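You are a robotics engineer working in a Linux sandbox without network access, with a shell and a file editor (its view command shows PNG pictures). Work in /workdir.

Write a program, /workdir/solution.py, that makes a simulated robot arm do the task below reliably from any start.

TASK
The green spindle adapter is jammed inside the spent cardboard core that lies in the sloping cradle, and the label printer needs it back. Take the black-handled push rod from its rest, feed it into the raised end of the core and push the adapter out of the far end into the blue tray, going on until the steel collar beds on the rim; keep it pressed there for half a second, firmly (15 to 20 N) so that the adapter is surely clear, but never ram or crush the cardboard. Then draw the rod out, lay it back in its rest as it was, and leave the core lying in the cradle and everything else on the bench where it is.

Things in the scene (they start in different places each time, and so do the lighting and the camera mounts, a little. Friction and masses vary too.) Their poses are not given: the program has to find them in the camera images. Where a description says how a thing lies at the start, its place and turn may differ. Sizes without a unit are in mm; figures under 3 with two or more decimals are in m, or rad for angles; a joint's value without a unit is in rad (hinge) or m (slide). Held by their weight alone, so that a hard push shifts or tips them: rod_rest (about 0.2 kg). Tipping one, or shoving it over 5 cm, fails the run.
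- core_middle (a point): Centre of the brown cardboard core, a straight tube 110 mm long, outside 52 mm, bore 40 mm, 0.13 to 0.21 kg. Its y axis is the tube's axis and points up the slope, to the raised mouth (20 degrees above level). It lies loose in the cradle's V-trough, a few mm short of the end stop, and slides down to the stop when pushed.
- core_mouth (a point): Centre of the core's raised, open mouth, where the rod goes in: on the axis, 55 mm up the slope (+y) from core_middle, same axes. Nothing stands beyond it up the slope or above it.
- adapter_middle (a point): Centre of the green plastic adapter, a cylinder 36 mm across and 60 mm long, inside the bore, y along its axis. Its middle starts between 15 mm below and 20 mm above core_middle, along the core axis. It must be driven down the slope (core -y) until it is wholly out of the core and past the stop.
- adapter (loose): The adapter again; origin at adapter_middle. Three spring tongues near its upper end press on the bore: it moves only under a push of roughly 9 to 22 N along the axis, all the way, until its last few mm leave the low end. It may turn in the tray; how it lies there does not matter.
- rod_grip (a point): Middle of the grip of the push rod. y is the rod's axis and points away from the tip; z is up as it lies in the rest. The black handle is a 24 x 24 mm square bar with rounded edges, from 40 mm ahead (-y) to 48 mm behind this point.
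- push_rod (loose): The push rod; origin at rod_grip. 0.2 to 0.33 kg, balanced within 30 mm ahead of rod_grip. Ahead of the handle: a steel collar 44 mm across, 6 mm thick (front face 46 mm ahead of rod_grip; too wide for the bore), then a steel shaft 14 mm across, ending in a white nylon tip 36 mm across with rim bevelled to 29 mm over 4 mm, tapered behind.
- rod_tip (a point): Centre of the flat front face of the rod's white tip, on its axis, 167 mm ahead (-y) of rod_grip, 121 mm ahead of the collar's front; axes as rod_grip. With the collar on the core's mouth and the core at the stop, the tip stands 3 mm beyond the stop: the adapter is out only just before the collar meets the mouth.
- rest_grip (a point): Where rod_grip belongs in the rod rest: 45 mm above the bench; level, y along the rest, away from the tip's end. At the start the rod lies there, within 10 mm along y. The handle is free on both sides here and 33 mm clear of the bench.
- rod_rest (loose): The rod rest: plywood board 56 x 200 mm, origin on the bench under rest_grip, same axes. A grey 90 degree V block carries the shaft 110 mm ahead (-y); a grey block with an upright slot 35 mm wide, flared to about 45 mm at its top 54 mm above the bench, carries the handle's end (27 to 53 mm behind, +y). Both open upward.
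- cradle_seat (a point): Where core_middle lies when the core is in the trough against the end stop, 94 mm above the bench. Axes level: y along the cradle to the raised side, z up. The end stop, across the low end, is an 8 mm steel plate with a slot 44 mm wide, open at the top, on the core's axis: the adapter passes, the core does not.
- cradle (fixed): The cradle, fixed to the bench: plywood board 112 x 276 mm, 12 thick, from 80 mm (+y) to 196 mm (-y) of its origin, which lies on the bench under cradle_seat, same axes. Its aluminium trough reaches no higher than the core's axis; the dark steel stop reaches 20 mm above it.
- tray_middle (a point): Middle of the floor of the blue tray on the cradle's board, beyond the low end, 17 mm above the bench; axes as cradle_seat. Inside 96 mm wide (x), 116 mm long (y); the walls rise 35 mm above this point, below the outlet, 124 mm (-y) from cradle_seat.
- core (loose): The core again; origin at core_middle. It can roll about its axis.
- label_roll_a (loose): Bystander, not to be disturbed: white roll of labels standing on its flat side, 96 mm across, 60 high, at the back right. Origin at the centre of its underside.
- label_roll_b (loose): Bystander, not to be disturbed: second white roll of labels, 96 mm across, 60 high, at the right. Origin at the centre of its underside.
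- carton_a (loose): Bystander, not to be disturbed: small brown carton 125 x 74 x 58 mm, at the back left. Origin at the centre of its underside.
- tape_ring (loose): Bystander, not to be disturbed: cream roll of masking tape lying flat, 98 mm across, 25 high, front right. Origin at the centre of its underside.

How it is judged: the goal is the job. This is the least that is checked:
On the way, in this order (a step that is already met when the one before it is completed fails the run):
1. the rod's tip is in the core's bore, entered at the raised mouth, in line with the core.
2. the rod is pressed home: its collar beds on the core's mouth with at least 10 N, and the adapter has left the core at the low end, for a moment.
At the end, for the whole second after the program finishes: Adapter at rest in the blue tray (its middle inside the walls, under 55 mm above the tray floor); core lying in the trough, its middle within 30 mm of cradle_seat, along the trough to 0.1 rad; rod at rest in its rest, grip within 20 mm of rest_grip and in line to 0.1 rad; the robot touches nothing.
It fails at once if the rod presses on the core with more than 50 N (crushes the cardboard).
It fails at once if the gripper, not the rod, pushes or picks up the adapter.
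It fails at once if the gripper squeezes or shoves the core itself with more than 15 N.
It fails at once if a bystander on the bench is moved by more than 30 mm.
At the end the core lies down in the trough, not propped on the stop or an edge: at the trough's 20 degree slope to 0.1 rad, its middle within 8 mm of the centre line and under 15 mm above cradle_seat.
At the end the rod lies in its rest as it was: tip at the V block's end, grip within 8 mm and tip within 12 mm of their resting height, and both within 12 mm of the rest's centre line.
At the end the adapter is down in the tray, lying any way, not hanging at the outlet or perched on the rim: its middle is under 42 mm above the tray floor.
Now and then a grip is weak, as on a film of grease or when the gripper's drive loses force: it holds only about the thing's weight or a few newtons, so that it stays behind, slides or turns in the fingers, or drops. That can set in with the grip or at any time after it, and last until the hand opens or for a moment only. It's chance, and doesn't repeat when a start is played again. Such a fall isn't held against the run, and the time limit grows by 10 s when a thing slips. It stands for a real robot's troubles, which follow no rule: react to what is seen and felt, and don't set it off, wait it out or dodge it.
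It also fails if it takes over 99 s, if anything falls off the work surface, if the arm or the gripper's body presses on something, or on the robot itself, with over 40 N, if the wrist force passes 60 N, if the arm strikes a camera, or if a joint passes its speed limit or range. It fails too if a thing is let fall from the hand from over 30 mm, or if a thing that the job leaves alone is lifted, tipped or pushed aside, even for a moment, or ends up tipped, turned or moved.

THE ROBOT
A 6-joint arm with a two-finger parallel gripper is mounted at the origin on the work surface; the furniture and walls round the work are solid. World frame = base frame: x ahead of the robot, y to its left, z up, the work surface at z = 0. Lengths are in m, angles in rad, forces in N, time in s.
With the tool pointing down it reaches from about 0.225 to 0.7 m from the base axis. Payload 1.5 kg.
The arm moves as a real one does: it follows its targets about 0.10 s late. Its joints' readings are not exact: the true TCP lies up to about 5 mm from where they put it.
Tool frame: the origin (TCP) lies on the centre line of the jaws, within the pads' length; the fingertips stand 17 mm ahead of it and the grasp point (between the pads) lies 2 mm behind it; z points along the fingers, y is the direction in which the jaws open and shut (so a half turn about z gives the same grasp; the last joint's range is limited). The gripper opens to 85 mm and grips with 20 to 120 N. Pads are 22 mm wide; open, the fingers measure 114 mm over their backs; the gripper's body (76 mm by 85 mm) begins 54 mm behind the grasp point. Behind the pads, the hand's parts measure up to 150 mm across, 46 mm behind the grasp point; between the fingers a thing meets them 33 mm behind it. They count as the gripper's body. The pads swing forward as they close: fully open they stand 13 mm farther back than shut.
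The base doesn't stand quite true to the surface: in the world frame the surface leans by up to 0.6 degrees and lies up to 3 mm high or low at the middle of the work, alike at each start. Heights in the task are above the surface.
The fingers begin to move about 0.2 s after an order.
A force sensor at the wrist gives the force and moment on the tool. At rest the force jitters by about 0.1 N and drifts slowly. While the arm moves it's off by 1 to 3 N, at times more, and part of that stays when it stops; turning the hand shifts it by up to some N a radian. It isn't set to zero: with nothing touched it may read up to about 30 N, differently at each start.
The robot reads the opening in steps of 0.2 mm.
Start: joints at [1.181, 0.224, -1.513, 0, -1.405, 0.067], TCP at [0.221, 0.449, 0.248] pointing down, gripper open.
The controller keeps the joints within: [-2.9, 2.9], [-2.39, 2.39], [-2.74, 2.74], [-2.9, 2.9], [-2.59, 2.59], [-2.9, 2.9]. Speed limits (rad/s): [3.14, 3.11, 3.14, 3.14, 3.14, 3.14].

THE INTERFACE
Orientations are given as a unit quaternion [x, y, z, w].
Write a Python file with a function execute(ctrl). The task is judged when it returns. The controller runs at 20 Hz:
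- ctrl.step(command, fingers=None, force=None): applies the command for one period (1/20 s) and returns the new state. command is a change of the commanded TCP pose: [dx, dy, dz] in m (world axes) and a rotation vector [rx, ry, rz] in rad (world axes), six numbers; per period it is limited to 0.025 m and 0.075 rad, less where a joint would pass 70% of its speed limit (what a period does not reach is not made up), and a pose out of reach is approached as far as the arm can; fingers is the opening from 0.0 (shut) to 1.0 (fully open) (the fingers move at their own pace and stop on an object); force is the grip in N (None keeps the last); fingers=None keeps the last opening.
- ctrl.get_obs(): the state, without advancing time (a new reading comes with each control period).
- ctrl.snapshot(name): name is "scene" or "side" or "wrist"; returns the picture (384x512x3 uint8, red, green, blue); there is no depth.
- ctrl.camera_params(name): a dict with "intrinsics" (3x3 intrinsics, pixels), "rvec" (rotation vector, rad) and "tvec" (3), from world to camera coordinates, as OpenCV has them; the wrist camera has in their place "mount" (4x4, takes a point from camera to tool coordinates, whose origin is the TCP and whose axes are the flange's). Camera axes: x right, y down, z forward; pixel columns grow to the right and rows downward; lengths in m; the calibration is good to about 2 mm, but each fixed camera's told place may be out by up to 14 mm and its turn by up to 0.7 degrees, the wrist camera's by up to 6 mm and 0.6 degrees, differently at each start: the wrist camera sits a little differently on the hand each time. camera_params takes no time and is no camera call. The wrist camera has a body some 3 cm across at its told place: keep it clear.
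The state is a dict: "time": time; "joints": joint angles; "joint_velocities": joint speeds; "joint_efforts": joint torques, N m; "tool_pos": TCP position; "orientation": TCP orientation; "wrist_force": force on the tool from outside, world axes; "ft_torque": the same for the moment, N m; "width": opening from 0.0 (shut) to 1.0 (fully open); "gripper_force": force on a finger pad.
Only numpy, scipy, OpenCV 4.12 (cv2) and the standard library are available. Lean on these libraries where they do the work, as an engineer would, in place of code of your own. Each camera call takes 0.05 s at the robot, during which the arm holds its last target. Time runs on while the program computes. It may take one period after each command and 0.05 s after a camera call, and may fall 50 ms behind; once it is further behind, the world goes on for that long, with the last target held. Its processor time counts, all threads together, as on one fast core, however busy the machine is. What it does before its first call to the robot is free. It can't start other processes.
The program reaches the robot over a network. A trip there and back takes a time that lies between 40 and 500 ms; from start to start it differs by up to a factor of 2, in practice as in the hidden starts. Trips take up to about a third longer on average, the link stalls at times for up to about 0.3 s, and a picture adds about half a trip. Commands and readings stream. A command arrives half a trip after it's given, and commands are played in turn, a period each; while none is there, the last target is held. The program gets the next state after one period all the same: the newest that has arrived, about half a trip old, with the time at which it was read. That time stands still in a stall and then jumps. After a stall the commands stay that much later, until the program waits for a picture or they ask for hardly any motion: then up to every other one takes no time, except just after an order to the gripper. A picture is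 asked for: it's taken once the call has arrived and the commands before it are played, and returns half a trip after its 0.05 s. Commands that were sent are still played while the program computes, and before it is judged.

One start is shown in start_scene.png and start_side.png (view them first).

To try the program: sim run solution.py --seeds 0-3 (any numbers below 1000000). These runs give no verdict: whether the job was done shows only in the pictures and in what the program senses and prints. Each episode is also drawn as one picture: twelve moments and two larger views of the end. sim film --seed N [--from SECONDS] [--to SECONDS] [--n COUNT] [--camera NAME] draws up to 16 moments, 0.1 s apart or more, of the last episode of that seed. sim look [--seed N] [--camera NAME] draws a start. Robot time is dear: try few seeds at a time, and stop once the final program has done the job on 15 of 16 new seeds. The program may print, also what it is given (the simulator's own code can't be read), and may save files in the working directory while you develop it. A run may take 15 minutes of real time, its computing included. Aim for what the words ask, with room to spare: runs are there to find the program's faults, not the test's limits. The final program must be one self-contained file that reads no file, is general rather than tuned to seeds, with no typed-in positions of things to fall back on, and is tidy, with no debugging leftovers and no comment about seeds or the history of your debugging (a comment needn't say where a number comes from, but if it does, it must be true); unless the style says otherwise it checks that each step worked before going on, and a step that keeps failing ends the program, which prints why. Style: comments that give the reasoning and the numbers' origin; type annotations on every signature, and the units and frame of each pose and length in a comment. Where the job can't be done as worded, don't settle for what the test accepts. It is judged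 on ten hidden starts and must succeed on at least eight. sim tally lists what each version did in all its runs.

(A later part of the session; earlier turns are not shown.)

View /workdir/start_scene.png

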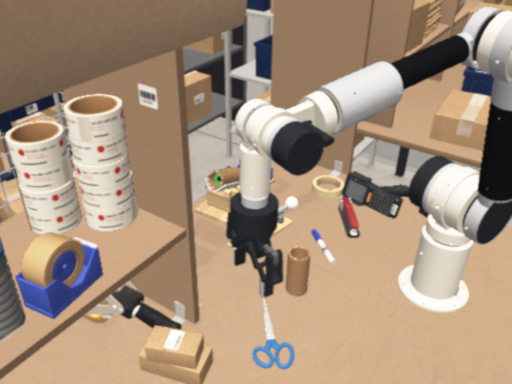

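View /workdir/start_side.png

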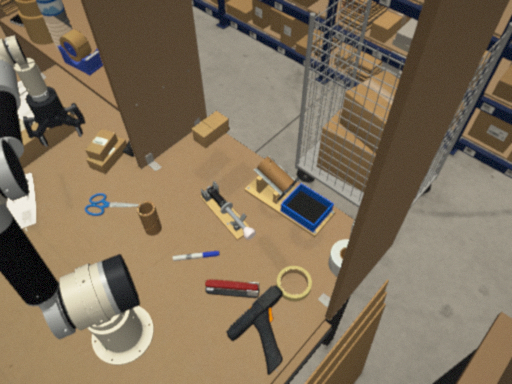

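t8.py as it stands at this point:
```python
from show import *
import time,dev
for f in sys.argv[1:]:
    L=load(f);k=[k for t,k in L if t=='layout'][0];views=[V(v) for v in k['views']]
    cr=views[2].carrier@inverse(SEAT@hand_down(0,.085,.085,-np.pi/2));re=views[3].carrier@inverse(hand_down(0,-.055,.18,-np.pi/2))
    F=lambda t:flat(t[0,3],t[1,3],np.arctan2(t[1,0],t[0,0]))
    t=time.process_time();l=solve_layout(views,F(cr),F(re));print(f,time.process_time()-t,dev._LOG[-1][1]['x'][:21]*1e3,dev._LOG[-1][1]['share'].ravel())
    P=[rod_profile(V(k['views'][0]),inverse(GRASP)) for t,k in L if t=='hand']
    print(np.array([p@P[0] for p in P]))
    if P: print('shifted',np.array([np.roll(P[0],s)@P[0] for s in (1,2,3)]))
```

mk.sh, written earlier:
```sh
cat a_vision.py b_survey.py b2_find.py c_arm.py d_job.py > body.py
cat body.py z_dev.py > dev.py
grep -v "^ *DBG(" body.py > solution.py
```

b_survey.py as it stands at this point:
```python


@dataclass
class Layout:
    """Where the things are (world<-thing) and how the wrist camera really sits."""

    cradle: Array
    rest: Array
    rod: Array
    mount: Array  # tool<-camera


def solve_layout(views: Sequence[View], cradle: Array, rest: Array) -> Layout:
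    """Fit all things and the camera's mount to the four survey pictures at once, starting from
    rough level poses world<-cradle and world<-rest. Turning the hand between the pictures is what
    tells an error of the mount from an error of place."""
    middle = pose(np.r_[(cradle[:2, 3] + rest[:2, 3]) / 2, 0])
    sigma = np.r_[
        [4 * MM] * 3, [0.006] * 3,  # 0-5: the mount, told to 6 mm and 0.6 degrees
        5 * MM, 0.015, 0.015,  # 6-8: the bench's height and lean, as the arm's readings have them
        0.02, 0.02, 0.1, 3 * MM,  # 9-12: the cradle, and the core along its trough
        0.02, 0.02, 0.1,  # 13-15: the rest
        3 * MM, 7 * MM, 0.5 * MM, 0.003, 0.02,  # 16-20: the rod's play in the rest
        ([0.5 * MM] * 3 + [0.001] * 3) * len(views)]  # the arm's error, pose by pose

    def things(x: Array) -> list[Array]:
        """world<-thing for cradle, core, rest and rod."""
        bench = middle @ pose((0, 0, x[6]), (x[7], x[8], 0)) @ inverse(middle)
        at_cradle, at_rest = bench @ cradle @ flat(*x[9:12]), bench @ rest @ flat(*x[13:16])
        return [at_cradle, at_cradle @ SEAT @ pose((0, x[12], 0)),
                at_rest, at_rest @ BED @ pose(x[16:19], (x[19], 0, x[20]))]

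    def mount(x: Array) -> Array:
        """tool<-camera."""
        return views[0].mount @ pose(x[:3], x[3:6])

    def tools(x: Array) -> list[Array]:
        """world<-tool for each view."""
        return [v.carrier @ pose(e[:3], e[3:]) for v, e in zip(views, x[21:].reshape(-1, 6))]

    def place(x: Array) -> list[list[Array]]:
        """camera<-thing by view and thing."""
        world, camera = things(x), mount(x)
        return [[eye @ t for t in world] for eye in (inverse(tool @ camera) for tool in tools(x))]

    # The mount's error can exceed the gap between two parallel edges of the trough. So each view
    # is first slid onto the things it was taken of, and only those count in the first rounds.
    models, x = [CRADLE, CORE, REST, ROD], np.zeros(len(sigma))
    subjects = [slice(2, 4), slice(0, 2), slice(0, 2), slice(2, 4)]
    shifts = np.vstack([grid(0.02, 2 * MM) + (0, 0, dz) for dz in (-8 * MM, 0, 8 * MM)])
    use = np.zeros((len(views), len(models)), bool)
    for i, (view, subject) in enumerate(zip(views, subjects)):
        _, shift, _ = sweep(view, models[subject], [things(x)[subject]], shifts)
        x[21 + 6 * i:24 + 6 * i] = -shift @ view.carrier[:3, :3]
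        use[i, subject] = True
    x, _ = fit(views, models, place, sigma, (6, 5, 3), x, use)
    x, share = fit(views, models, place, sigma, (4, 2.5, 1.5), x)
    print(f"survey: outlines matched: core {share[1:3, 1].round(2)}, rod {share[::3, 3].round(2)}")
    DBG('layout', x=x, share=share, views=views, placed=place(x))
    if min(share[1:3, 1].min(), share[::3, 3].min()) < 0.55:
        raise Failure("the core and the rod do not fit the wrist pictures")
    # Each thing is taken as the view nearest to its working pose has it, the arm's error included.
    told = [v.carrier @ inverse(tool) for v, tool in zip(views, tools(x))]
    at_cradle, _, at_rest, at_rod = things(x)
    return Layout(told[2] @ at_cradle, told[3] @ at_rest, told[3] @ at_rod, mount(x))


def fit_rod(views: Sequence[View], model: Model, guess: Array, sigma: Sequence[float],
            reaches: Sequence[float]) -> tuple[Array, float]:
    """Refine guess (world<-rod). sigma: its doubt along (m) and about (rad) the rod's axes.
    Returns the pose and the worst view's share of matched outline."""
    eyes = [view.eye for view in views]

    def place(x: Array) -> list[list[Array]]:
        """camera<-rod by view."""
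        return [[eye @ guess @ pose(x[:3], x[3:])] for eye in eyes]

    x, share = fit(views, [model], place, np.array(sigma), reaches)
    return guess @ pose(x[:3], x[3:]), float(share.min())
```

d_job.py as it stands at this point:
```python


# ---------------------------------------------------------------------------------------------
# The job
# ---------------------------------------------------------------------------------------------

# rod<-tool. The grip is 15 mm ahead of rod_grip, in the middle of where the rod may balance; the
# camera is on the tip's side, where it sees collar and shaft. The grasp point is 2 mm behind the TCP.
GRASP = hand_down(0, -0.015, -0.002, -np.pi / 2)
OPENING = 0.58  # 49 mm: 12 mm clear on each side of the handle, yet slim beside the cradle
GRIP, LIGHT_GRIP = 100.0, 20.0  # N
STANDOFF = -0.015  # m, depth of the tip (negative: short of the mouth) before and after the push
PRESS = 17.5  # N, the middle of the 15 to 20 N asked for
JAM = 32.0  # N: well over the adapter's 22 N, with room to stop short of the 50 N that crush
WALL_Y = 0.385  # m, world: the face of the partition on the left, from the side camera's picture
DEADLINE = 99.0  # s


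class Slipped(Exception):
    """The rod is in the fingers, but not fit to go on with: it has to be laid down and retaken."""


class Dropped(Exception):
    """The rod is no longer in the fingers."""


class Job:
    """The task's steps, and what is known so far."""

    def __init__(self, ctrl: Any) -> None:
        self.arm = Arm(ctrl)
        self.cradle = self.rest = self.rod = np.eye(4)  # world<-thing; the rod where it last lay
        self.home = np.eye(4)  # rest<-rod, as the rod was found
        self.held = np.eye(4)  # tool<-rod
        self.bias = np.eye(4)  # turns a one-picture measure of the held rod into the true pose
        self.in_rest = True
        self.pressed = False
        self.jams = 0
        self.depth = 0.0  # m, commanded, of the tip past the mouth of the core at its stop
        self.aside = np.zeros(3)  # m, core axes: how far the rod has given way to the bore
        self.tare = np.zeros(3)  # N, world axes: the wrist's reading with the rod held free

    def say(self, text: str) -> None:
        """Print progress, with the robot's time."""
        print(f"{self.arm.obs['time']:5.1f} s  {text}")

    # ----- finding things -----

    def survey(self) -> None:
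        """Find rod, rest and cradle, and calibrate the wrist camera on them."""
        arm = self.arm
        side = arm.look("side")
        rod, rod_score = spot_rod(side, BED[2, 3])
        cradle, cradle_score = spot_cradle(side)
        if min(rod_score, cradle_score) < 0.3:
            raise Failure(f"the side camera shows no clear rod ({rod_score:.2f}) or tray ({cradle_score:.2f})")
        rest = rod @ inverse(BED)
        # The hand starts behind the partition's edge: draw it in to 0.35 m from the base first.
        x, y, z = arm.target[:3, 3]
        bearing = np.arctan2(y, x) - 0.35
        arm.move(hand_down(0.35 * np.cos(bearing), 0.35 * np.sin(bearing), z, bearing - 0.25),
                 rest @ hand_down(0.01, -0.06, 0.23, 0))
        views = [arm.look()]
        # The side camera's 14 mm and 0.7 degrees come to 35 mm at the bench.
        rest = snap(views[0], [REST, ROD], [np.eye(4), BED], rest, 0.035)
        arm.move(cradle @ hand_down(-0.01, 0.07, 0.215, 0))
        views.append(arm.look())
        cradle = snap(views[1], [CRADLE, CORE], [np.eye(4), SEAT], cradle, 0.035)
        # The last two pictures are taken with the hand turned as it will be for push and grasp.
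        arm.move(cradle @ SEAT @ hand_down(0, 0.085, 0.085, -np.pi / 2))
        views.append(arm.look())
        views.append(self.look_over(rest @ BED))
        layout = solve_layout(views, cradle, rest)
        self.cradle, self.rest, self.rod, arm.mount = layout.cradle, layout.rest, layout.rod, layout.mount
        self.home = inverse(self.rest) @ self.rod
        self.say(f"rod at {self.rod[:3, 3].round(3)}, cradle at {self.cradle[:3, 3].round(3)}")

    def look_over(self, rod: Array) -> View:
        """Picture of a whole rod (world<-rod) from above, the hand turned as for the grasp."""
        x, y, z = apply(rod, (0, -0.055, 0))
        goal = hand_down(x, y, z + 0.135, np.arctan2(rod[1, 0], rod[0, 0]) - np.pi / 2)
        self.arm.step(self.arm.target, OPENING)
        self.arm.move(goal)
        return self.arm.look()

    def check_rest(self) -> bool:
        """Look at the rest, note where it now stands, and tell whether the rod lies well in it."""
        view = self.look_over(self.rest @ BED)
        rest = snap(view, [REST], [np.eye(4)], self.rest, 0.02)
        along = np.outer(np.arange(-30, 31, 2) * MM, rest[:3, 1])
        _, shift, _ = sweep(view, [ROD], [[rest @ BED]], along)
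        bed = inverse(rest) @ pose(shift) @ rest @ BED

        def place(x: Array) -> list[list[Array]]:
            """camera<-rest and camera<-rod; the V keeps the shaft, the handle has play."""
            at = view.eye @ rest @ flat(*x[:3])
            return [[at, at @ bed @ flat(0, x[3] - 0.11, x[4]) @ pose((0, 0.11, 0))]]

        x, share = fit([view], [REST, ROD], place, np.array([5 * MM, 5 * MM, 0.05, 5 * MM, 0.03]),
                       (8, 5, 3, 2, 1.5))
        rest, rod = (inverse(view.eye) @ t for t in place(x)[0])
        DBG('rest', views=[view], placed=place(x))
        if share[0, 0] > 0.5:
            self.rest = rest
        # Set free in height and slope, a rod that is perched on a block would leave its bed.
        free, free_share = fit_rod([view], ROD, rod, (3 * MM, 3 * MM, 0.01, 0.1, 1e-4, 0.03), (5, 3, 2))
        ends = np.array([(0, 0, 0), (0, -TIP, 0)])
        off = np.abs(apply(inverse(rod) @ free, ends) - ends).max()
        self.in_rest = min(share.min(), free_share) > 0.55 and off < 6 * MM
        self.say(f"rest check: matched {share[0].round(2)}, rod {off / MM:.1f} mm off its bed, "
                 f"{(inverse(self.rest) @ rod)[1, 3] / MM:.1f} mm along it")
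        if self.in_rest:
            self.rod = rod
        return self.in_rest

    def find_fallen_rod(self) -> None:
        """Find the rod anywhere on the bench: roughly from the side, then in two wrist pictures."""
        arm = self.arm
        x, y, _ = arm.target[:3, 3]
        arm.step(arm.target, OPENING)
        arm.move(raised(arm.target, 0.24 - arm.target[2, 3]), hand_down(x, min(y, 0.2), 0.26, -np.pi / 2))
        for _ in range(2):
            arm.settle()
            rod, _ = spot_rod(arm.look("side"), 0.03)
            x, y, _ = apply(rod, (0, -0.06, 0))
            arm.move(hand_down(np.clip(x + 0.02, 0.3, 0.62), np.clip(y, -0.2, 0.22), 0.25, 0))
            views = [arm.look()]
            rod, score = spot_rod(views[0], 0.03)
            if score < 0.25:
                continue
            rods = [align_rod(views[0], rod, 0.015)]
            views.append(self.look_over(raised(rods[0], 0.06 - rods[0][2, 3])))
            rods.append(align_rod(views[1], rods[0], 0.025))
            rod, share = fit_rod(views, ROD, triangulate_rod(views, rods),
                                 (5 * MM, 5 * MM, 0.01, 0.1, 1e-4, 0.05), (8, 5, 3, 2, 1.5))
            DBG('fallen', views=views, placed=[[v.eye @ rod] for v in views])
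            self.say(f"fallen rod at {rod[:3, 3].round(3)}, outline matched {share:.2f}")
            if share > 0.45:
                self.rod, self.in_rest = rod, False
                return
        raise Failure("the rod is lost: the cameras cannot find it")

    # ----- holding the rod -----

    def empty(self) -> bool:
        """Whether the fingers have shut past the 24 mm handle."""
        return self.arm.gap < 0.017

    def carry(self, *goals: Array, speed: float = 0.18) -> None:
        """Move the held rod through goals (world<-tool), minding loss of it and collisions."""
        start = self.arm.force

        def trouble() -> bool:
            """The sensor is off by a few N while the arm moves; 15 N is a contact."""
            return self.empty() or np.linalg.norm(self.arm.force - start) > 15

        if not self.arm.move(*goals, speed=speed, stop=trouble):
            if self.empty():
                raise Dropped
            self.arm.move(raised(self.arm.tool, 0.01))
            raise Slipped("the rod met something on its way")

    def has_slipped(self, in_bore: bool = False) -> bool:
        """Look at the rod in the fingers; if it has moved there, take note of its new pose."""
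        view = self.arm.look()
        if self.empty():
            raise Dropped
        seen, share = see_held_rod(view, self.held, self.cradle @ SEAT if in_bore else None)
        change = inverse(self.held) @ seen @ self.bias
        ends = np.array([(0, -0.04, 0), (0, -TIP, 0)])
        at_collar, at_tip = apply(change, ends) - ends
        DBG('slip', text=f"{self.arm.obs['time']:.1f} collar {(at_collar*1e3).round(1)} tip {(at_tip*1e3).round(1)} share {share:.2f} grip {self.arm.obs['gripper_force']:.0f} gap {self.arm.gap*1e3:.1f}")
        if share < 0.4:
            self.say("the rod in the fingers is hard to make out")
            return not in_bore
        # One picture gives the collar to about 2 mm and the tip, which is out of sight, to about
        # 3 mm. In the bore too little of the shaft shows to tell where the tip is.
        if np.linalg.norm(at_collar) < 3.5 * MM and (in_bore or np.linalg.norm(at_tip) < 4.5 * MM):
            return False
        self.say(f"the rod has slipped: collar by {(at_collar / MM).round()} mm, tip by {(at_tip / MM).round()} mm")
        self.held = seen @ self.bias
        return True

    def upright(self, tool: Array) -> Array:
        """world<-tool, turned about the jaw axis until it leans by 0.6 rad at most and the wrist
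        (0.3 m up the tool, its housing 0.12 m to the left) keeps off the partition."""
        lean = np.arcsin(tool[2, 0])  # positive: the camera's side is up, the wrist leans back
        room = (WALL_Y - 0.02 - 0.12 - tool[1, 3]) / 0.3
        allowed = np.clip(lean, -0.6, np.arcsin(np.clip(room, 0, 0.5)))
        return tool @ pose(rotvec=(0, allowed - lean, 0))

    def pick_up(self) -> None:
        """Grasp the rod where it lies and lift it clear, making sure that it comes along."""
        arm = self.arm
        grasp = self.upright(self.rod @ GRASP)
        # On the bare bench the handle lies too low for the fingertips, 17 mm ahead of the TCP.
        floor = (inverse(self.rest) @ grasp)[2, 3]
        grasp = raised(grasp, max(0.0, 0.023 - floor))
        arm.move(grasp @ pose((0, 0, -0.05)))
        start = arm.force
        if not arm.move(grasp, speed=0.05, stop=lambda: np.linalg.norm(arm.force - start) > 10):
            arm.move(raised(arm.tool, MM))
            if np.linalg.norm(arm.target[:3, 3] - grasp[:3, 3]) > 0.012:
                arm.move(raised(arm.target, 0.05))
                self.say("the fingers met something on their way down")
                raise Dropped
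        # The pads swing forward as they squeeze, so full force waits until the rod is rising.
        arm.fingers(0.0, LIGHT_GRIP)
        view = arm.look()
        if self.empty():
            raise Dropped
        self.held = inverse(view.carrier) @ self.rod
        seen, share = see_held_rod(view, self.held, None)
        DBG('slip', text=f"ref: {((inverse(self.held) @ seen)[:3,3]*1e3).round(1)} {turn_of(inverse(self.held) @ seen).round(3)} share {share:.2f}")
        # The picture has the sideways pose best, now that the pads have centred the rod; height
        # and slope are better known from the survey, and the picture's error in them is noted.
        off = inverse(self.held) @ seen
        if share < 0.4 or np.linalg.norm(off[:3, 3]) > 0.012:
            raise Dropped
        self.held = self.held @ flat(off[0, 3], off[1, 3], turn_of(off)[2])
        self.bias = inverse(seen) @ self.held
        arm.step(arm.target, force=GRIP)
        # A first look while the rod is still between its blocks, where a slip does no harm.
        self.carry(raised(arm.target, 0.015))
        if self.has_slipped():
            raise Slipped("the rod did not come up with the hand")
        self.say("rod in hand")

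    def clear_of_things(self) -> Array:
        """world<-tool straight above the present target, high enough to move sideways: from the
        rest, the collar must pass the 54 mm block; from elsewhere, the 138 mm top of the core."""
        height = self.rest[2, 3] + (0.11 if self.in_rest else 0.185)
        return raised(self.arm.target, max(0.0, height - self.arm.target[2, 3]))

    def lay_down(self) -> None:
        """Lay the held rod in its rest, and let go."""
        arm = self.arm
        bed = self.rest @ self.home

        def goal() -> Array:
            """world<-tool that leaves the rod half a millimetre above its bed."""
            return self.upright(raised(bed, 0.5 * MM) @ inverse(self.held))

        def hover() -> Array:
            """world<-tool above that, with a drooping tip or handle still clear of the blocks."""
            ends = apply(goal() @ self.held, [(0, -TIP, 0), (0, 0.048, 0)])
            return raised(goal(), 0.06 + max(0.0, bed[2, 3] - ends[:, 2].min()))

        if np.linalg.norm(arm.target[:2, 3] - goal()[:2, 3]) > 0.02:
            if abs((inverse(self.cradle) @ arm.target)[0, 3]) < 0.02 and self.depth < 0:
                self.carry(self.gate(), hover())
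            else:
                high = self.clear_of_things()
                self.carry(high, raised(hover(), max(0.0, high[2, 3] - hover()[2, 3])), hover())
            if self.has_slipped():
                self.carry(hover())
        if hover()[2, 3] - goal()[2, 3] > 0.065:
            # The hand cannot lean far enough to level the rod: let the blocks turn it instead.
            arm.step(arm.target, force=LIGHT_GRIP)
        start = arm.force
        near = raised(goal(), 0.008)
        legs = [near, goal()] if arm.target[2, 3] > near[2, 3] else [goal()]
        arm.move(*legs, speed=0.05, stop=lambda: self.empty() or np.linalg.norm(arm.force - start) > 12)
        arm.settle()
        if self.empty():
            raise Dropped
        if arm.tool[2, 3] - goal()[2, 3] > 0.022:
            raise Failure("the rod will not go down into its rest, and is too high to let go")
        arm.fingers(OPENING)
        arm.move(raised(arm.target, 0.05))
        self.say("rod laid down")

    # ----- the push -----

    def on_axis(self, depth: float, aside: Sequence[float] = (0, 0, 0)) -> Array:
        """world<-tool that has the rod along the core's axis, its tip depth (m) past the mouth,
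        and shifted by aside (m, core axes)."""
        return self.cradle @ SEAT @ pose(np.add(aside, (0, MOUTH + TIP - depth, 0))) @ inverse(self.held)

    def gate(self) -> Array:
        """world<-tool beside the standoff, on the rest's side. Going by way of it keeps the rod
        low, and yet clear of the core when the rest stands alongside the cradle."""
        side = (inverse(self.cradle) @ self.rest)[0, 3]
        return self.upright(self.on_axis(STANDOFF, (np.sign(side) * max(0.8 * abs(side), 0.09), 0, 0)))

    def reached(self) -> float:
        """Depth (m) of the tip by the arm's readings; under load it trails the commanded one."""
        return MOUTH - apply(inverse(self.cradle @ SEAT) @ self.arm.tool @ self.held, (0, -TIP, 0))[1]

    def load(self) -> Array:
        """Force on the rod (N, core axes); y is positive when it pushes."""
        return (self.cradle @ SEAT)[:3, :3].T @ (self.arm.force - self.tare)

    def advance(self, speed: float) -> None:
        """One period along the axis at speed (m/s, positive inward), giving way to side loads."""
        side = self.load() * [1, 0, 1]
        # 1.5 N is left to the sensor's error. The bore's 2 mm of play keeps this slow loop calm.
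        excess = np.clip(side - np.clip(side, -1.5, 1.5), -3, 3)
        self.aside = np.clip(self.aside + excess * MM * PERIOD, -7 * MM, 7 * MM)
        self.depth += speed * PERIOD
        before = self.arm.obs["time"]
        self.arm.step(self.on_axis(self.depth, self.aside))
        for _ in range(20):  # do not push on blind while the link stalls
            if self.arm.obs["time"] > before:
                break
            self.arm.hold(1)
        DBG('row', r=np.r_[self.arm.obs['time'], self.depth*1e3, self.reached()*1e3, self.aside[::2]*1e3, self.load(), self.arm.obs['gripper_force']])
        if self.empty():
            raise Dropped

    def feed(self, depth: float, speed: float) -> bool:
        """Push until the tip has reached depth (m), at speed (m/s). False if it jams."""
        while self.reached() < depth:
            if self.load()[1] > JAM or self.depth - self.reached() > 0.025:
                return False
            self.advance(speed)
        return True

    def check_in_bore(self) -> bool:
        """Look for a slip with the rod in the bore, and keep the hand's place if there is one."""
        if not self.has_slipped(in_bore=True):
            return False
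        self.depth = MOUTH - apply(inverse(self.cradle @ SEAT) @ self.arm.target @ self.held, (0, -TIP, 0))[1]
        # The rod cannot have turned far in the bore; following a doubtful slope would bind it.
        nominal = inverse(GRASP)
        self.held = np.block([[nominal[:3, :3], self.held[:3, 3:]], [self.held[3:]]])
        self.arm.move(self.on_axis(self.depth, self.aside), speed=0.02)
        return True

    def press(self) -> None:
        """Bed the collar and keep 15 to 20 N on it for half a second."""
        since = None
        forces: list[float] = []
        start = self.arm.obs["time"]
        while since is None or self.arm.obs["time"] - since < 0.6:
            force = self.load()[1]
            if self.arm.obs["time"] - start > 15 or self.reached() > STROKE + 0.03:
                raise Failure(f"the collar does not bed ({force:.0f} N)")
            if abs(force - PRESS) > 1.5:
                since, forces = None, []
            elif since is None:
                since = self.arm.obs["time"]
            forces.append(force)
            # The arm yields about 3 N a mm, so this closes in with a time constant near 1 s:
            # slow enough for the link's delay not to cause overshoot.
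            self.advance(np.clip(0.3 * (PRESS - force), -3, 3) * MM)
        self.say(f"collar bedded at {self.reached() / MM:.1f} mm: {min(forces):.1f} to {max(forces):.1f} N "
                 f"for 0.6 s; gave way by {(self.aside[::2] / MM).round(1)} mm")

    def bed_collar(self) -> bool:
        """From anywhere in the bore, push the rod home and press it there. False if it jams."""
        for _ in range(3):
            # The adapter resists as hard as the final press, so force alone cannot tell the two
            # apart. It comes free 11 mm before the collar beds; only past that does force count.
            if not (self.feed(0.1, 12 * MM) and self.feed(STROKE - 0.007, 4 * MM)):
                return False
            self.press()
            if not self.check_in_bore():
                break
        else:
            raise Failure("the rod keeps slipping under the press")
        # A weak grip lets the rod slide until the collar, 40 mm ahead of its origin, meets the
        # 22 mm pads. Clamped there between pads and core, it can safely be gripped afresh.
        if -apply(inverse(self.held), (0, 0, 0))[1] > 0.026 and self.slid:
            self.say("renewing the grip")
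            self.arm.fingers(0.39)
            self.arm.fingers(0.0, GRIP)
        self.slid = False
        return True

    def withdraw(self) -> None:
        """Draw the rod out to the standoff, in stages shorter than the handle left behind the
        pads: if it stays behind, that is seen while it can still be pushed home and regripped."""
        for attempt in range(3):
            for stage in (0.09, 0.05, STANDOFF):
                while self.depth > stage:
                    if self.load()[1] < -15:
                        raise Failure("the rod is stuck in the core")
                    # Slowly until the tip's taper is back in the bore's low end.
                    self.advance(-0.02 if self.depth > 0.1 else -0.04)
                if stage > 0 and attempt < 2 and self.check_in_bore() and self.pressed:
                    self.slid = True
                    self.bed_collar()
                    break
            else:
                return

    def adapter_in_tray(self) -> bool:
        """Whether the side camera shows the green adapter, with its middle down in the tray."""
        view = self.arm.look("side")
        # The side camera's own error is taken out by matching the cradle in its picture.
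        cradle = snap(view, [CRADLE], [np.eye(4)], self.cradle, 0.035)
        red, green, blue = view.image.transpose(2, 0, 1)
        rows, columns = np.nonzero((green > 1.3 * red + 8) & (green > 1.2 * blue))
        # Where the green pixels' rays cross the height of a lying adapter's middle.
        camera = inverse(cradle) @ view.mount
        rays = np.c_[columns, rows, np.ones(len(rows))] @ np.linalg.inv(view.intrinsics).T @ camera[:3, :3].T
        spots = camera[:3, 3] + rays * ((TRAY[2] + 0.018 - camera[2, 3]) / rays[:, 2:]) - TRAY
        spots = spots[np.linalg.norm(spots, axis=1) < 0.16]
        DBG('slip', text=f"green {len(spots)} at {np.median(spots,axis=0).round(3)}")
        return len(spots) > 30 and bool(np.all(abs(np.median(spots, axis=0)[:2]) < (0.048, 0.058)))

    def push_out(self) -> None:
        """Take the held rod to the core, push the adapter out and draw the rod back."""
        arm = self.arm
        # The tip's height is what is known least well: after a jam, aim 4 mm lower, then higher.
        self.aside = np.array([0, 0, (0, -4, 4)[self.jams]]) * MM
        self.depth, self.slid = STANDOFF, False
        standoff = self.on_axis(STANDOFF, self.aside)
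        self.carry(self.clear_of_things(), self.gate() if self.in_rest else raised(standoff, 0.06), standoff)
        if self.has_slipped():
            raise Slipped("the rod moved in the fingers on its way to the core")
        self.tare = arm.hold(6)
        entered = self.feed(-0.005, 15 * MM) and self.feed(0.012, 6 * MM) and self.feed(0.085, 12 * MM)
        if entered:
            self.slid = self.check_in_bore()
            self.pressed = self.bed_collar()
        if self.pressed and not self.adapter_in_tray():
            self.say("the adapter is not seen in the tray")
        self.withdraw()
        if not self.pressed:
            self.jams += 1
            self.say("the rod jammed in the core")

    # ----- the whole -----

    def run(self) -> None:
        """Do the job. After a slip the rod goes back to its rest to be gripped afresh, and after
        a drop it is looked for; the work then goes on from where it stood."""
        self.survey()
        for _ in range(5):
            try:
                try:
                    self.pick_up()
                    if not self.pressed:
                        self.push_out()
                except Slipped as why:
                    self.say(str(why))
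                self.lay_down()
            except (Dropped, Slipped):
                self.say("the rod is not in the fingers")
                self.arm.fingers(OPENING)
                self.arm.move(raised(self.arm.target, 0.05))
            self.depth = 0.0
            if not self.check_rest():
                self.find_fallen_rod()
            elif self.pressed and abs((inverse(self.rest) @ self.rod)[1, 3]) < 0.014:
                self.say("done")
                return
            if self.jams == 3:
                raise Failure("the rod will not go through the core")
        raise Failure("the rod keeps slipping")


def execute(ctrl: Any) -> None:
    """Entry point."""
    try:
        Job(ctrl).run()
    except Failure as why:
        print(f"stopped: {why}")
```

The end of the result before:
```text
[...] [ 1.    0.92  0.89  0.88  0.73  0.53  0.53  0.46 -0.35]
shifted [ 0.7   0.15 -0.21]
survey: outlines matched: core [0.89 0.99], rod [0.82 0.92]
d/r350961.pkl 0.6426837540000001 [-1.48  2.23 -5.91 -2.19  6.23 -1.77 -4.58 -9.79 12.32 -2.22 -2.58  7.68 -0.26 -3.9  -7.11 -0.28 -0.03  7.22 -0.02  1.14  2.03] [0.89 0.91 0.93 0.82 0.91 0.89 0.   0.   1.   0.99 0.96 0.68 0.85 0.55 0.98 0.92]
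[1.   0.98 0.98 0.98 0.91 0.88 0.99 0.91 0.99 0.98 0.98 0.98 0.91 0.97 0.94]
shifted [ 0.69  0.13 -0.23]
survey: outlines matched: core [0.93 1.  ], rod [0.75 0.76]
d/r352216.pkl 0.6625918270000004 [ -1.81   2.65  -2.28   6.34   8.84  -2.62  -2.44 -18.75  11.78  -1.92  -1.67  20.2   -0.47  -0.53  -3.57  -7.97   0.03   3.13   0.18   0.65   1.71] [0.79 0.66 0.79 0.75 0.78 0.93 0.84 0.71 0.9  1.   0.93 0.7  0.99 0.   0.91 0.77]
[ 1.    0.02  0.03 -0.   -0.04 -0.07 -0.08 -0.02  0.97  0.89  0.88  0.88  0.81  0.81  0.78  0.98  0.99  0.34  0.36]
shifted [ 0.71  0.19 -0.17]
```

```bash
cd /workdir; python3 - <<'E'
def sub(f,*pairs):
    s=open(f).read()
    for a,b in pairs:
        assert a in s,a
        s=s.replace(a,b)
    open(f,'w').write(s)
sub('b_survey.py',
('''        _, shift, _ = sweep(view, models[subject], [things(x)[subject]], shifts)
''','''        _, shift, _ = sweep(view, models[subject], [things(x)[subject]], shifts, movers=1)
'''),
('''    x, _ = fit(views, models, place, sigma, (6, 5, 3), x, use)
''','''    x[17] = slide_of_rod(views[-1], pose(shift) @ rest)
    x, _ = fit(views, models, place, sigma, (6, 5, 3), x, use)
'''),
('''def solve_layout(''','''def slide_of_rod(view: View, rest: Array) -> float:
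    """How far (m) the rod lies along the y axis of its rest (world<-rest) from where it belongs."""
    _, shift, _ = sweep(view, [ROD], [[rest @ BED]], np.outer(np.arange(-30, 31) * MM, rest[:3, 1]))
    return float(shift @ rest[:3, 1])


def solve_layout('''))
E
cat > d_job.py <<'E'


# ---------------------------------------------------------------------------------------------
# The job
# ---------------------------------------------------------------------------------------------

# rod<-tool. The grip is 15 mm ahead of rod_grip, in the middle of where the rod may balance; the
# camera is on the tip's side, where it sees collar and shaft. The grasp point is 2 mm behind the TCP.
GRASP = hand_down(0, -0.015, -0.002, -np.pi / 2)
COLLAR = (0, -0.043, 0)  # m, the collar's middle in the rod's frame
OPENING = 0.58  # 49 mm: 12 mm clear on each side of the handle, yet slim beside the cradle
GRIP, LIGHT_GRIP = 100.0, 20.0  # N
STANDOFF = -0.015  # m, depth of the tip (negative: short of the mouth) before and after the push
PRESS = 17.5  # N, the middle of the 15 to 20 N asked for
JAM = 32.0  # N: well over the adapter's 22 N, with room to stop short of the 50 N that crush
WALL_Y = 0.385  # m, world: the face of the partition on the left, from the side camera's picture


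class Slipped(Exception):
    """The rod is in the fingers, but not fit to go on with: it has to be laid down and retaken."""


class Dropped(Exception):
    """The rod is not in the fingers."""


class Job:
    """The task's steps, and what is known so far."""

    def __init__(self, ctrl: Any) -> None:
        self.arm = Arm(ctrl)
        self.cradle = self.rest = self.rod = np.eye(4)  # world<-thing; the rod where it last lay
        self.home = np.eye(4)  # rest<-rod, as the rod was found
        self.held = np.eye(4)  # tool<-rod
        self.bias = np.eye(4)  # turns a one-picture measure of the held rod into its true pose
        self.profile = np.zeros(0)  # rod_profile when self.held was last measured
        self.depth = 0.0  # m, commanded, of the tip past the mouth of the core at its stop
        self.aside = np.zeros(3)  # m, core axes: how far the rod has given way to the bore
        self.tare = np.zeros(3)  # N, world axes: the wrist's reading with nothing touched
        self.in_rest = True  # the rod last lay in its rest
        self.holding = self.at_core = False
        self.doubtful_grip = False  # the grip has given way while the rod was in the bore
        self.pressed = False
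        self.jams = 0

    def say(self, text: str) -> None:
        """Print progress, with the robot's time."""
        print(f"{self.arm.obs['time']:5.1f} s  {text}")

    # ----- finding things -----

    def survey(self) -> None:
        """Find rod, rest and cradle, and calibrate the wrist camera on them."""
        arm = self.arm
        side = arm.look("side")
        rod, rod_score = spot_rod(side, BED[2, 3])
        cradle, tray_score = spot_cradle(side)
        if min(rod_score, tray_score) < 0.3:
            raise Failure(f"the side camera shows no rod ({rod_score:.2f}) or no tray ({tray_score:.2f})")
        rest = rod @ inverse(BED)
        # The hand starts behind the partition's edge: draw it in to 0.35 m from the base first.
        x, y, z = arm.target[:3, 3]
        bearing = np.arctan2(y, x) - 0.35
        arm.move(hand_down(0.35 * np.cos(bearing), 0.35 * np.sin(bearing), z, bearing - 0.25),
                 rest @ hand_down(0.01, -0.06, 0.23, 0))
        views = [arm.look()]
        # The side camera's 14 mm and 0.7 degrees come to 35 mm at the bench.
        rest = snap(views[0], [REST, ROD], [np.eye(4), BED], rest, 0.035)
        arm.move(cradle @ hand_down(-0.01, 0.07, 0.215, 0))
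        views.append(arm.look())
        cradle = snap(views[1], [CRADLE, CORE], [np.eye(4), SEAT], cradle, 0.035)
        # The last two pictures are taken with the hand turned as it will be for push and grasp.
        arm.move(cradle @ SEAT @ hand_down(0, 0.085, 0.085, -np.pi / 2))
        views.append(arm.look())
        views.append(self.look_over(rest @ BED))
        self.cradle, self.rest, self.rod, arm.mount = solve_layout(views, cradle, rest)
        self.home = inverse(self.rest) @ self.rod
        self.say(f"rod at {self.rod[:3, 3].round(3)}, cradle at {self.cradle[:3, 3].round(3)}")

    def look_over(self, rod: Array) -> View:
        """Picture of a whole rod (world<-rod) from above, the hand turned as for the grasp."""
        x, y, z = apply(rod, (0, -0.055, 0))
        self.arm.step(self.arm.target, OPENING)
        self.arm.move(hand_down(x, y, z + 0.135, np.arctan2(rod[1, 0], rod[0, 0]) - np.pi / 2))
        return self.arm.look()

    def check_rest(self) -> bool:
        """Look at the rest, note where it now stands, and tell whether the rod lies in it."""
        view = self.look_over(self.rest @ BED)
        rest = snap(view, [REST], [np.eye(4)], self.rest, 0.03)
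        bed = BED @ pose((0, slide_of_rod(view, rest), 0))

        def place(x: Array) -> list[list[Array]]:
            """camera<-rest and camera<-rod. The V, 110 mm ahead, keeps the shaft; the handle has play."""
            at = view.eye @ rest @ flat(*x[:3])
            return [[at, at @ bed @ flat(0, x[3] - 0.11, x[4]) @ pose((0, 0.11, 0))]]

        x, share = fit([view], [REST, ROD], place, np.array([5 * MM, 5 * MM, 0.05, 5 * MM, 0.03]),
                       (8, 5, 3, 2, 1.5))
        rest, rod = (inverse(view.eye) @ t for t in place(x)[0])
        DBG('rest', views=[view], placed=place(x))
        if share[0, 0] > 0.5:
            self.rest = rest
        # Set free in height and slope, a rod perched on a block would leave its bed by some 20 mm;
        # one picture tells height to about 5 mm.
        free, _ = fit_rod([view], rod, (3 * MM, 3 * MM, 0.01, 0.1, 1e-4, 0.03), (5, 3, 2))
        ends = np.array([(0, 0, 0), (0, -TIP, 0)])
        off = np.abs(apply(inverse(rod) @ free, ends) - ends).max()
        self.in_rest = bool(share.min() > 0.55 and off < 9 * MM)
        DBG('slip', text=f"rest check: matched {share[0].round(2)}, rod {off / MM:.1f} mm off its bed, {(inverse(self.rest) @ rod)[1, 3] / MM:.1f} mm along it, home {self.home[1,3]/MM:.1f}")
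        if self.in_rest:
            self.rod = rod
        return self.in_rest

    def find_fallen_rod(self) -> None:
        """Find the rod anywhere on the bench: roughly from the side, then in two wrist pictures."""
        arm = self.arm
        arm.move(raised(arm.target, 0.27 - arm.target[2, 3]))  # out of the side camera's way
        for _ in range(2):
            rod, _ = spot_rod(arm.look("side"), 0.03)
            x, y, _ = apply(rod, (0, -0.06, 0))
            # The limits keep the hand within reach and off both partitions.
            arm.move(hand_down(np.clip(x + 0.02, 0.3, 0.62), np.clip(y, -0.2, 0.22), 0.25, 0))
            views = [arm.look()]
            rod, score = spot_rod(views[0], 0.03)
            if score < 0.25:
                continue
            rods = [align_rod(views[0], rod, 0.015)]
            views.append(self.look_over(raised(rods[0], 0.06 - rods[0][2, 3])))
            rods.append(align_rod(views[1], rods[0], 0.025))
            rod, share = fit_rod(views, triangulate_rod(views, rods),
                                 (5 * MM, 5 * MM, 0.01, 0.1, 1e-4, 0.05), (8, 5, 3, 2, 1.5))
            DBG('fallen', views=views, placed=[[v.eye @ rod] for v in views])
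            if share > 0.45:
                self.say(f"fallen rod at {rod[:3, 3].round(3)}, {share:.0%} of its outline matched")
                self.rod = rod
                return
            arm.move(raised(arm.target, 0.27 - arm.target[2, 3]))
        raise Failure("the rod is lost: the cameras cannot find it")

    def cradle_from_side(self) -> tuple[View, Array]:
        """A side picture, and world<-cradle as that camera has it, its own error included."""
        view = self.arm.look("side")
        return view, snap(view, [CRADLE], [np.eye(4)], self.cradle, 0.035)

    # ----- holding the rod -----

    def empty(self) -> bool:
        """Whether the fingers have shut past the 24 mm handle."""
        return self.arm.gap < 0.017

    def weak(self) -> bool:
        """Whether the pads squeeze with under half the full grip."""
        return self.arm.obs["gripper_force"] < GRIP / 2

    def touching(self, limit: float) -> bool:
        """Whether the wrist force is over limit (N). In motion it is off by a few N."""
        return bool(np.linalg.norm(self.arm.force - self.tare) > limit)

    def carry(self, *goals: Array) -> None:
        """Move the held rod through goals (world<-tool), minding loss of it and collisions."""
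        if self.arm.move(*goals, speed=0.18, stop=lambda: self.empty() or self.touching(22)):
            return
        if self.empty():
            raise Dropped
        self.arm.move(self.arm.tool)
        self.arm.move(raised(self.arm.target, 0.03))
        raise Slipped("the rod met something on its way")

    def has_slipped(self, in_bore: bool = False) -> bool:
        """Look at the rod in the fingers and note any move. True if it is too large to go on with."""
        view = self.arm.look()
        if self.empty():
            raise Dropped
        same = rod_profile(view, self.held) @ self.profile
        DBG('slip', text=f"{self.arm.obs['time']:.1f} same {same:.2f} grip {self.arm.obs['gripper_force']:.0f} gap {self.arm.gap*1e3:.1f}")
        if same > 0.6:  # shifted by a pixel, under 2 mm at the tip, the profile scores 0.7
            return False
        seen, share = see_held_rod(view, self.held, self.cradle @ SEAT if in_bore else None)
        if share < 0.5:
            self.say("the rod has moved in the fingers and is hard to make out")
            return True
        change = inverse(self.held) @ seen @ self.bias
        if in_bore and np.linalg.norm(turn_of(change)) < 0.06:
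            # Too little of the shaft shows to trust so small a turn; the collar's place is sure.
            change = pose(apply(change, COLLAR) - COLLAR)
        ends = np.array([COLLAR, (0, -TIP, 0)])
        at_collar, at_tip = np.linalg.norm(apply(change, ends) - ends, axis=1)
        DBG('slip', text=f"change {(change[:3,3]*1e3).round(1)} {turn_of(change).round(3)} share {share:.2f}")
        self.say(f"the rod has moved in the fingers: collar {at_collar / MM:.0f} mm, tip {at_tip / MM:.0f} mm")
        self.held = self.held @ change
        self.profile = rod_profile(view, self.held)
        return bool(at_collar > 3 * MM or at_tip > 5 * MM)

    def upright(self, tool: Array) -> Array:
        """world<-tool, turned about the jaw axis until it leans by 0.6 rad at most and the wrist
        (0.3 m up the tool, its housing 0.12 m to the left) keeps 20 mm off the partition."""
        lean = np.arcsin(tool[2, 0])  # positive: the camera's side is up, the wrist leans back
        room = (WALL_Y - 0.02 - 0.12 - tool[1, 3]) / 0.3
        allowed = np.clip(lean, -0.6, np.arcsin(np.clip(room, 0.03, 0.5)))
        return tool @ pose(rotvec=(0, allowed - lean, 0))

    def pick_up(self) -> None:
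        """Grasp the rod where it lies and lift it a little, making sure that it comes along."""
        arm = self.arm
        grasp = self.upright(self.rod @ GRASP)
        # On the bare bench the handle lies too low for the fingertips, 17 mm ahead of the TCP.
        grasp = raised(grasp, max(0.0, 0.023 - (inverse(self.rest) @ grasp)[2, 3]))
        self.tare = arm.hold(2)
        if not arm.move(grasp @ pose((0, 0, -0.035)), stop=lambda: self.touching(12)) \
                or not arm.move(grasp, speed=0.04, stop=lambda: self.touching(10)):
            arm.move(raised(arm.tool, MM))
            if np.linalg.norm(arm.target[:3, 3] - grasp[:3, 3]) > 0.012:
                raise Dropped("the fingers met something on their way down")
        # The pads swing forward as they squeeze and would press the rod down with 20 N, so the
        # full grip waits until it is off its bed.
        arm.fingers(0.0, LIGHT_GRIP)
        view = arm.look()
        self.held = inverse(view.carrier) @ self.rod
        seen, share = see_held_rod(view, self.held, None)
        off = inverse(self.held) @ seen
        DBG('slip', text=f"ref: {(off[:3,3]*1e3).round(1)} {turn_of(off).round(3)} share {share:.2f} grip {arm.obs['gripper_force']:.0f}")
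        if self.empty() or share < 0.4 or np.linalg.norm(off[:3, 3]) > 0.015:
            raise Dropped("the fingers missed the handle")
        self.holding = True
        # This picture has the sideways pose best, now that the pads have centred the rod. Height
        # and slope are better known from before, and the picture's error in them is noted.
        self.held = self.held @ flat(off[0, 3], off[1, 3], turn_of(off)[2])
        self.bias = inverse(seen) @ self.held
        self.profile = rod_profile(view, self.held)
        self.carry(raised(arm.target, 0.003))
        arm.step(arm.target, force=GRIP)
        # A first look while the rod is still low, where a slip does no harm.
        self.carry(raised(arm.target, 0.012))
        if self.has_slipped() or self.weak():
            raise Slipped("the grip does not hold")
        self.say("rod in hand")

    def clear_of_things(self) -> Array:
        """world<-tool straight above the present target, high enough to move sideways: from the
        rest, the collar must pass the 54 mm block; from elsewhere, the 138 mm top of the core."""
        height = self.rest[2, 3] + (0.11 if self.in_rest else 0.185)
        return raised(self.arm.target, max(0.0, height - self.arm.target[2, 3]))

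    def above_bed(self) -> tuple[Array, Array]:
        """world<-tool with the rod half a millimetre above its bed, and higher up, where even a
        drooping tip or handle clears the blocks."""
        bed = self.rest @ self.home
        goal = self.upright(raised(bed, 0.5 * MM) @ inverse(self.held))
        lowest = apply(goal @ self.held, [(0, -TIP, 0), (0, 0.048, 0)])[:, 2].min()
        return goal, raised(goal, 0.06 + max(0.0, bed[2, 3] - lowest))

    def lay_down(self) -> None:
        """Lay the held rod in its rest, and let go."""
        arm = self.arm
        goal, hover = self.above_bed()
        if self.at_core or not self.in_rest or np.linalg.norm(arm.target[:2, 3] - goal[:2, 3]) > 0.03:
            via = [self.gate()] if self.at_core else [self.clear_of_things()]
            if not self.at_core:
                via.append(raised(hover, max(0.0, via[0][2, 3] - hover[2, 3])))
            self.at_core = False
            self.carry(*via, hover)
            if self.has_slipped():
                self.carry(self.above_bed()[1])
        elif arm.target[2, 3] < goal[2, 3] + 0.03 and np.linalg.norm(turn_of(GRASP @ self.held)) < 0.25:
            # It has hardly left its bed: going back the way it came is the surest way down.
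            goal = raised(arm.target, max(goal[2, 3], self.rod[2, 3] - 0.002) - arm.target[2, 3])
            hover = None
        if hover is not None:
            goal, hover = self.above_bed()
        if abs((goal @ self.held)[2, 1]) > 0.04:
            # The hand does not lean far enough to level the rod: let the blocks turn it instead.
            arm.step(arm.target, force=LIGHT_GRIP)
        self.tare = arm.hold(2)
        legs = [raised(goal, 0.008), goal] if arm.target[2, 3] > goal[2, 3] + 0.02 else [goal]
        arm.move(*legs, speed=0.05, stop=lambda: self.empty() or self.touching(12))
        arm.settle()
        if self.empty():
            raise Dropped
        if arm.tool[2, 3] - goal[2, 3] > 0.022:
            arm.move(raised(arm.tool, 0.04))
            self.in_rest = False
            raise Slipped("the rod will not go down into its rest")
        self.say("rod laid down")

    # ----- the push -----

    def on_axis(self, depth: float, aside: Sequence[float]) -> Array:
        """world<-tool that has the rod along the core's axis, its tip depth (m) past the mouth,
        and shifted by aside (m, core axes)."""
        return self.cradle @ SEAT @ pose(np.add(aside, (0, MOUTH + TIP - depth, 0))) @ inverse(self.held)

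    def gate(self) -> Array:
        """world<-tool beside the standoff, on the rest's side. Going by way of it keeps the rod
        low, and yet clear of the core when the rest stands alongside the cradle."""
        side = (inverse(self.cradle) @ self.rest)[0, 3]
        return self.upright(self.on_axis(STANDOFF, (np.sign(side) * max(0.8 * abs(side), 0.09), 0, 0)))

    def depth_at(self, tool: Array) -> float:
        """Depth (m) of the tip past the mouth, for world<-tool."""
        return MOUTH - apply(inverse(self.cradle @ SEAT) @ tool @ self.held, (0, -TIP, 0))[1]

    def reached(self) -> float:
        """Depth (m) of the tip by the arm's readings; under load it trails the commanded one."""
        return self.depth_at(self.arm.tool)

    def load(self) -> Array:
        """Force on the rod (N, core axes); y is positive when it pushes."""
        return (self.cradle @ SEAT)[:3, :3].T @ (self.arm.force - self.tare)

    def advance(self, speed: float) -> None:
        """One period along the axis at speed (m/s, positive inward), giving way to side loads."""
        side = self.load() * [1, 0, 1]
        # 1.5 N is left to the sensor's error; each N more shifts the rod by 1 mm/s. The bore's
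        # 2 mm of play keeps so slow a loop calm.
        excess = np.clip(side - np.clip(side, -1.5, 1.5), -3, 3)
        self.aside = np.clip(self.aside + excess * MM * PERIOD, -7 * MM, 7 * MM)
        self.depth += speed * PERIOD
        before = self.arm.obs["time"]
        self.arm.step(self.on_axis(self.depth, self.aside))
        for _ in range(20):  # do not push on blind while the link stalls
            if self.arm.obs["time"] > before:
                break
            self.arm.hold(1)
        DBG('row', r=np.r_[self.arm.obs['time'], self.depth*1e3, self.reached()*1e3, self.aside[::2]*1e3, self.load(), self.arm.obs['gripper_force']])
        if self.empty():
            raise Dropped

    def feed(self, depth: float, speed: float) -> bool:
        """Push until the tip has reached depth (m), at speed (m/s). False if it jams."""
        while self.reached() < depth:
            if self.load()[1] > JAM or self.depth - self.reached() > 0.025:
                return False
            self.advance(speed)
        return True

    def check_in_bore(self) -> bool:
        """Look for a slip with the rod in the bore, and bring it back onto the axis after one."""
        before = self.held
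        slipped = self.has_slipped(in_bore=True)
        if self.held is not before:
            self.depth = self.depth_at(self.arm.target)
            self.arm.move(self.on_axis(self.depth, self.aside), speed=0.02)
        self.doubtful_grip |= slipped or self.weak()
        return slipped or self.weak()

    def press(self) -> bool:
        """Press on until 15 to 20 N have stood for half a second. False if they never do."""
        steady: list[tuple[float, float]] = []  # time and force while the force is in its band
        start = self.arm.obs["time"]
        while not steady or steady[-1][0] - steady[0][0] < 0.5:
            now, force = self.arm.obs["time"], self.load()[1]
            if now - start > 15 or self.reached() > STROKE + 0.03:
                return False
            # The band is narrower than asked for, which leaves 1.3 N to the sensor's error.
            steady = steady + [(now, force)] if abs(force - PRESS) < 1.2 else []
            # The arm yields about 3 N a mm, so this closes in with a time constant of 0.8 s:
            # slow enough for the link's delay not to cause overshoot.
            self.advance(np.clip(0.4 * (PRESS - force), -3.5, 3.5) * MM)
        forces = [force for _, force in steady]
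        self.say(f"pressed with {min(forces):.1f} to {max(forces):.1f} N for 0.5 s, {self.reached() / MM:.1f} mm "
                 f"deep; the rod gave way by {(self.aside[::2] / MM).round(1)} mm")
        return True

    def bed_collar(self) -> bool:
        """From anywhere in the bore, push the rod home and press it there. False if it jams."""
        for _ in range(2):
            # The adapter can resist as hard as the final press, so force alone cannot tell the two
            # apart. It comes free 11 mm before the collar beds; only past that does force count.
            if not (self.feed(0.1, 12 * MM) and self.feed(STROKE - 0.008, 6 * MM) and self.press()):
                return False
            if self.pressed or adapter_in_tray(*self.cradle_from_side()):
                break
            # It may be the adapter that bore the press, the rod having slid back in the fingers.
            self.say("the adapter is not seen in the tray")
            self.check_in_bore()
        # With the collar on the mouth, any depth beyond the stroke is a slide in the fingers.
        slide = self.reached() - STROKE
        if slide > 3 * MM:
            self.held = self.held @ pose((0, slide, 0))
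            self.depth -= slide
            self.doubtful_grip = True
        # Under the press a weak grip slides until the pads meet the collar, 29 mm ahead of rod_grip
        # then. Clamped between pads and core, the rod can be gripped afresh: open by 9 mm, the
        # pads still overlap the collar.
        if self.doubtful_grip and inverse(self.held)[1, 3] < -0.025:
            self.say("renewing the grip")
            self.arm.fingers(0.39)
            self.arm.fingers(0.0, GRIP)
        self.doubtful_grip = False
        return True

    def draw_back(self, depth: float) -> None:
        """Pull the tip back to depth (m); slowly until its taper is in the bore's low end again."""
        while self.depth > depth:
            if self.load()[1] < -15:
                raise Failure("the rod is stuck in the core")
            self.advance(-0.025 if self.depth > 0.1 else -0.045)

    def withdraw(self) -> None:
        """Draw the rod out, in stages shorter than the 63 mm of handle behind the pads' middle:
        if it stays behind, that is seen while it can still be pushed home and gripped afresh."""
        for _ in range(2):
            for stage in (0.09, 0.05):
                self.draw_back(stage)
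                if self.check_in_bore() and self.pressed:
                    self.bed_collar()
                    break
            else:
                break
        self.draw_back(STANDOFF)
        if self.has_slipped() and self.reached() > STANDOFF / 2:
            self.depth = self.depth_at(self.arm.target)
            self.arm.move(self.on_axis(self.depth, self.aside), speed=0.03)
            self.draw_back(STANDOFF)

    def push_out(self) -> None:
        """Take the held rod to the core, push the adapter out and draw the rod back."""
        # The tip's height is what is known least well: after a jam, aim 4 mm lower, then higher.
        self.aside = np.array([0, 0, (0, -4, 4)[self.jams]]) * MM
        self.depth = STANDOFF
        standoff = self.on_axis(STANDOFF, self.aside)
        self.carry(self.clear_of_things(), self.gate() if self.in_rest else raised(standoff, 0.06), standoff)
        self.at_core = True
        if self.has_slipped() or self.weak():
            raise Slipped("the grip gave way on the way to the core")
        if np.abs(self.on_axis(STANDOFF, self.aside) - standoff).max() > 1e-6:
            self.carry(self.on_axis(STANDOFF, self.aside))
            self.arm.settle()
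        self.tare = self.arm.hold(6)
        # Slowly through the mouth, where the tip could meet the rim.
        if self.feed(-0.007, 15 * MM) and self.feed(0.01, 6 * MM) and self.feed(0.085, 12 * MM):
            self.check_in_bore()
            self.pressed = self.bed_collar()
        if not self.pressed:
            self.jams += 1
            self.say(f"the rod jams in the core, {self.reached() / MM:.0f} mm deep")
        self.withdraw()

    # ----- the whole -----

    def handle_rod(self) -> None:
        """From wherever the rod is, do what is left to do with it, and end with it let go."""
        try:
            if not self.holding:
                self.pick_up()
                if not self.pressed:
                    self.push_out()
            self.lay_down()
        except Dropped as why:
            self.say(str(why) or "the rod has left the fingers")
        self.holding = self.at_core = False
        self.arm.fingers(OPENING)
        self.arm.move(raised(self.arm.target, 0.05))

    def run(self) -> None:
        """Do the job. After a slip the rod goes back to its rest to be gripped afresh, and after
        a drop it is looked for; the work then goes on from where it stood."""
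        self.survey()
        for _ in range(8):
            try:
                self.handle_rod()
            except Slipped as why:
                self.say(str(why))
                continue
            if not self.check_rest():
                self.find_fallen_rod()
            elif self.jams == 3:
                raise Failure("the rod will not go through the core")
            elif self.pressed and abs((inverse(self.rest) @ self.rod)[1, 3]) < 0.015:
                break
        else:
            raise Failure("the rod keeps slipping")
        view, cradle = self.cradle_from_side()
        if not adapter_in_tray(view, cradle):
            raise Failure("the rod is back in its rest, but the adapter is not seen in the tray")
        if not core_in_trough(view, cradle):
            raise Failure("the rod is back in its rest, but the core is not seen in its trough")
        self.say("done: adapter in the tray, core in the cradle, rod in its rest")


def execute(ctrl: Any) -> None:
    """Entry point."""
    try:
        Job(ctrl).run()
    except Failure as why:
        print(f"stopped: {why}")
E
cat >> b2_find.py <<'E'


def adapter_in_tray(view: View, cradle: Array) -> bool:
    """Whether the side picture shows the green adapter down in the tray (cradle: world<-cradle)."""
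    red, green, blue = view.image.transpose(2, 0, 1)
    rows, columns = np.nonzero((green > 1.3 * red + 8) & (green > 1.2 * blue))
    # Where the green pixels' rays cross the height of a lying adapter's middle, 18 mm up. One
    # that hung at the outlet would seem to lie well beyond the tray's wall.
    camera = inverse(cradle) @ view.mount
    rays = np.c_[columns, rows, np.ones(len(rows))] @ np.linalg.inv(view.intrinsics).T @ camera[:3, :3].T
    spots = camera[:3, 3] + rays * ((TRAY[2] + 0.018 - camera[2, 3]) / rays[:, 2:]) - TRAY
    spots = spots[np.linalg.norm(spots, axis=1) < 0.16]
    DBG('slip', text=f"green {len(spots)} at {np.median(spots,axis=0).round(3)}")
    return len(spots) > 30 and bool(np.all(abs(np.median(spots, axis=0)[:2]) < (0.048, 0.058)))


def core_in_trough(view: View, cradle: Array) -> bool:
    """Whether the side picture shows the core within 15 mm of its seat (cradle: world<-cradle)."""
    _, shift, score = sweep(view, [CORE[:1], CRADLE], [[cradle @ SEAT, cradle]], grid(0.04, 2 * MM), movers=1)
    DBG('slip', text=f"core {shift.round(3)} {score:.2f}")
    return bool(score > 0.1 and np.linalg.norm(shift) < 0.015)
E
python3 - <<'E'
import re
s=open('b_survey.py').read()
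s=s[:s.index('@dataclass')]+s[s.index('def slide_of_rod'):]
s=s.replace("cradle: Array, rest: Array) -> Layout:","cradle: Array, rest: Array) -> tuple[Array, Array, Array, Array]:")
s=s.replace('''error of place."""''','''error of place.

    Returns world<-cradle, world<-rest, world<-rod and tool<-camera.
    """''')
s=s.replace("return Layout(told[2] @ at_cradle, told[3] @ at_rest, told[3] @ at_rod, mount(x))","return told[2] @ at_cradle, told[3] @ at_rest, told[3] @ at_rod, mount(x)")
s=s.replace("model: Model, guess","guess").replace("fit(views, [model], place","fit(views, [ROD], place")
open('b_survey.py','w').write(s)
E
sh mk.sh; OMP_NUM_THREADS=1 python3 t8.py d/r3*.pkl | grep "^d"
```

```text
d/r326108.pkl 0.769679003 [ -2.14   5.46  -2.84  -0.64   1.95 -11.44  -3.82  -6.94   8.81  -5.65  -1.47  20.03   0.23  -7.99   1.86  18.04   0.28  -1.69   0.03   1.19  -0.3 ] [0.9  0.67 0.91 0.8  0.91 0.91 0.   0.   0.98 1.   0.97 0.46 0.77 0.49 0.92 0.81]
d/r333722.pkl 0.721800362 [-1.57 -3.27 -5.24 -2.17  0.82 -7.74 -2.84 -7.1  12.38  1.43  0.05 16.19 -0.21  1.48 -7.78 10.96  0.06  6.72 -0.2  -0.19  1.13] [0.82 0.87 0.65 0.77 0.82 0.88 0.   0.   0.94 1.   0.82 0.66 0.78 0.7  0.91 0.89]
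d/r344075.pkl 0.7435090249999998 [  3.11  -1.3   -4.24  -1.11   5.66   0.14  -2.19 -11.22  11.17   0.78  -6.26  17.19  -0.28   0.81  -4.34   2.53  -0.04  -4.73   0.41   1.36   2.57] [0.9  0.85 0.73 0.78 0.9  0.88 0.98 0.   0.95 1.   0.94 0.76 0.82 0.68 0.9  0.87]
d/r350961.pkl 0.7274612 [ -1.27   2.48  -5.87  -1.34   5.36  -1.89  -4.6  -11.26  11.83  -2.18  -2.65   7.57  -0.3   -3.83  -7.16  -0.41  -0.04   7.23  -0.02   1.22   2.06] [0.91 0.88 0.94 0.82 0.92 0.89 0.   0.   1.   0.99 0.96 0.68 0.84 0.56 0.98 0.92]
d/r352216.pkl 0.7216419460000001 [ -1.81   2.64  -2.29   6.32   8.82  -2.62  -2.43 -18.71  11.79  -1.92  -1.67  20.18  -0.46  -0.52  -3.56  -8.     0.02   3.13   0.18   0.7    1.87] [0.79 0.66 0.78 0.75 0.78 0.93 0.83 0.72 0.9  1.   0.93 0.69 0.99 0.   0.91 0.77]
```

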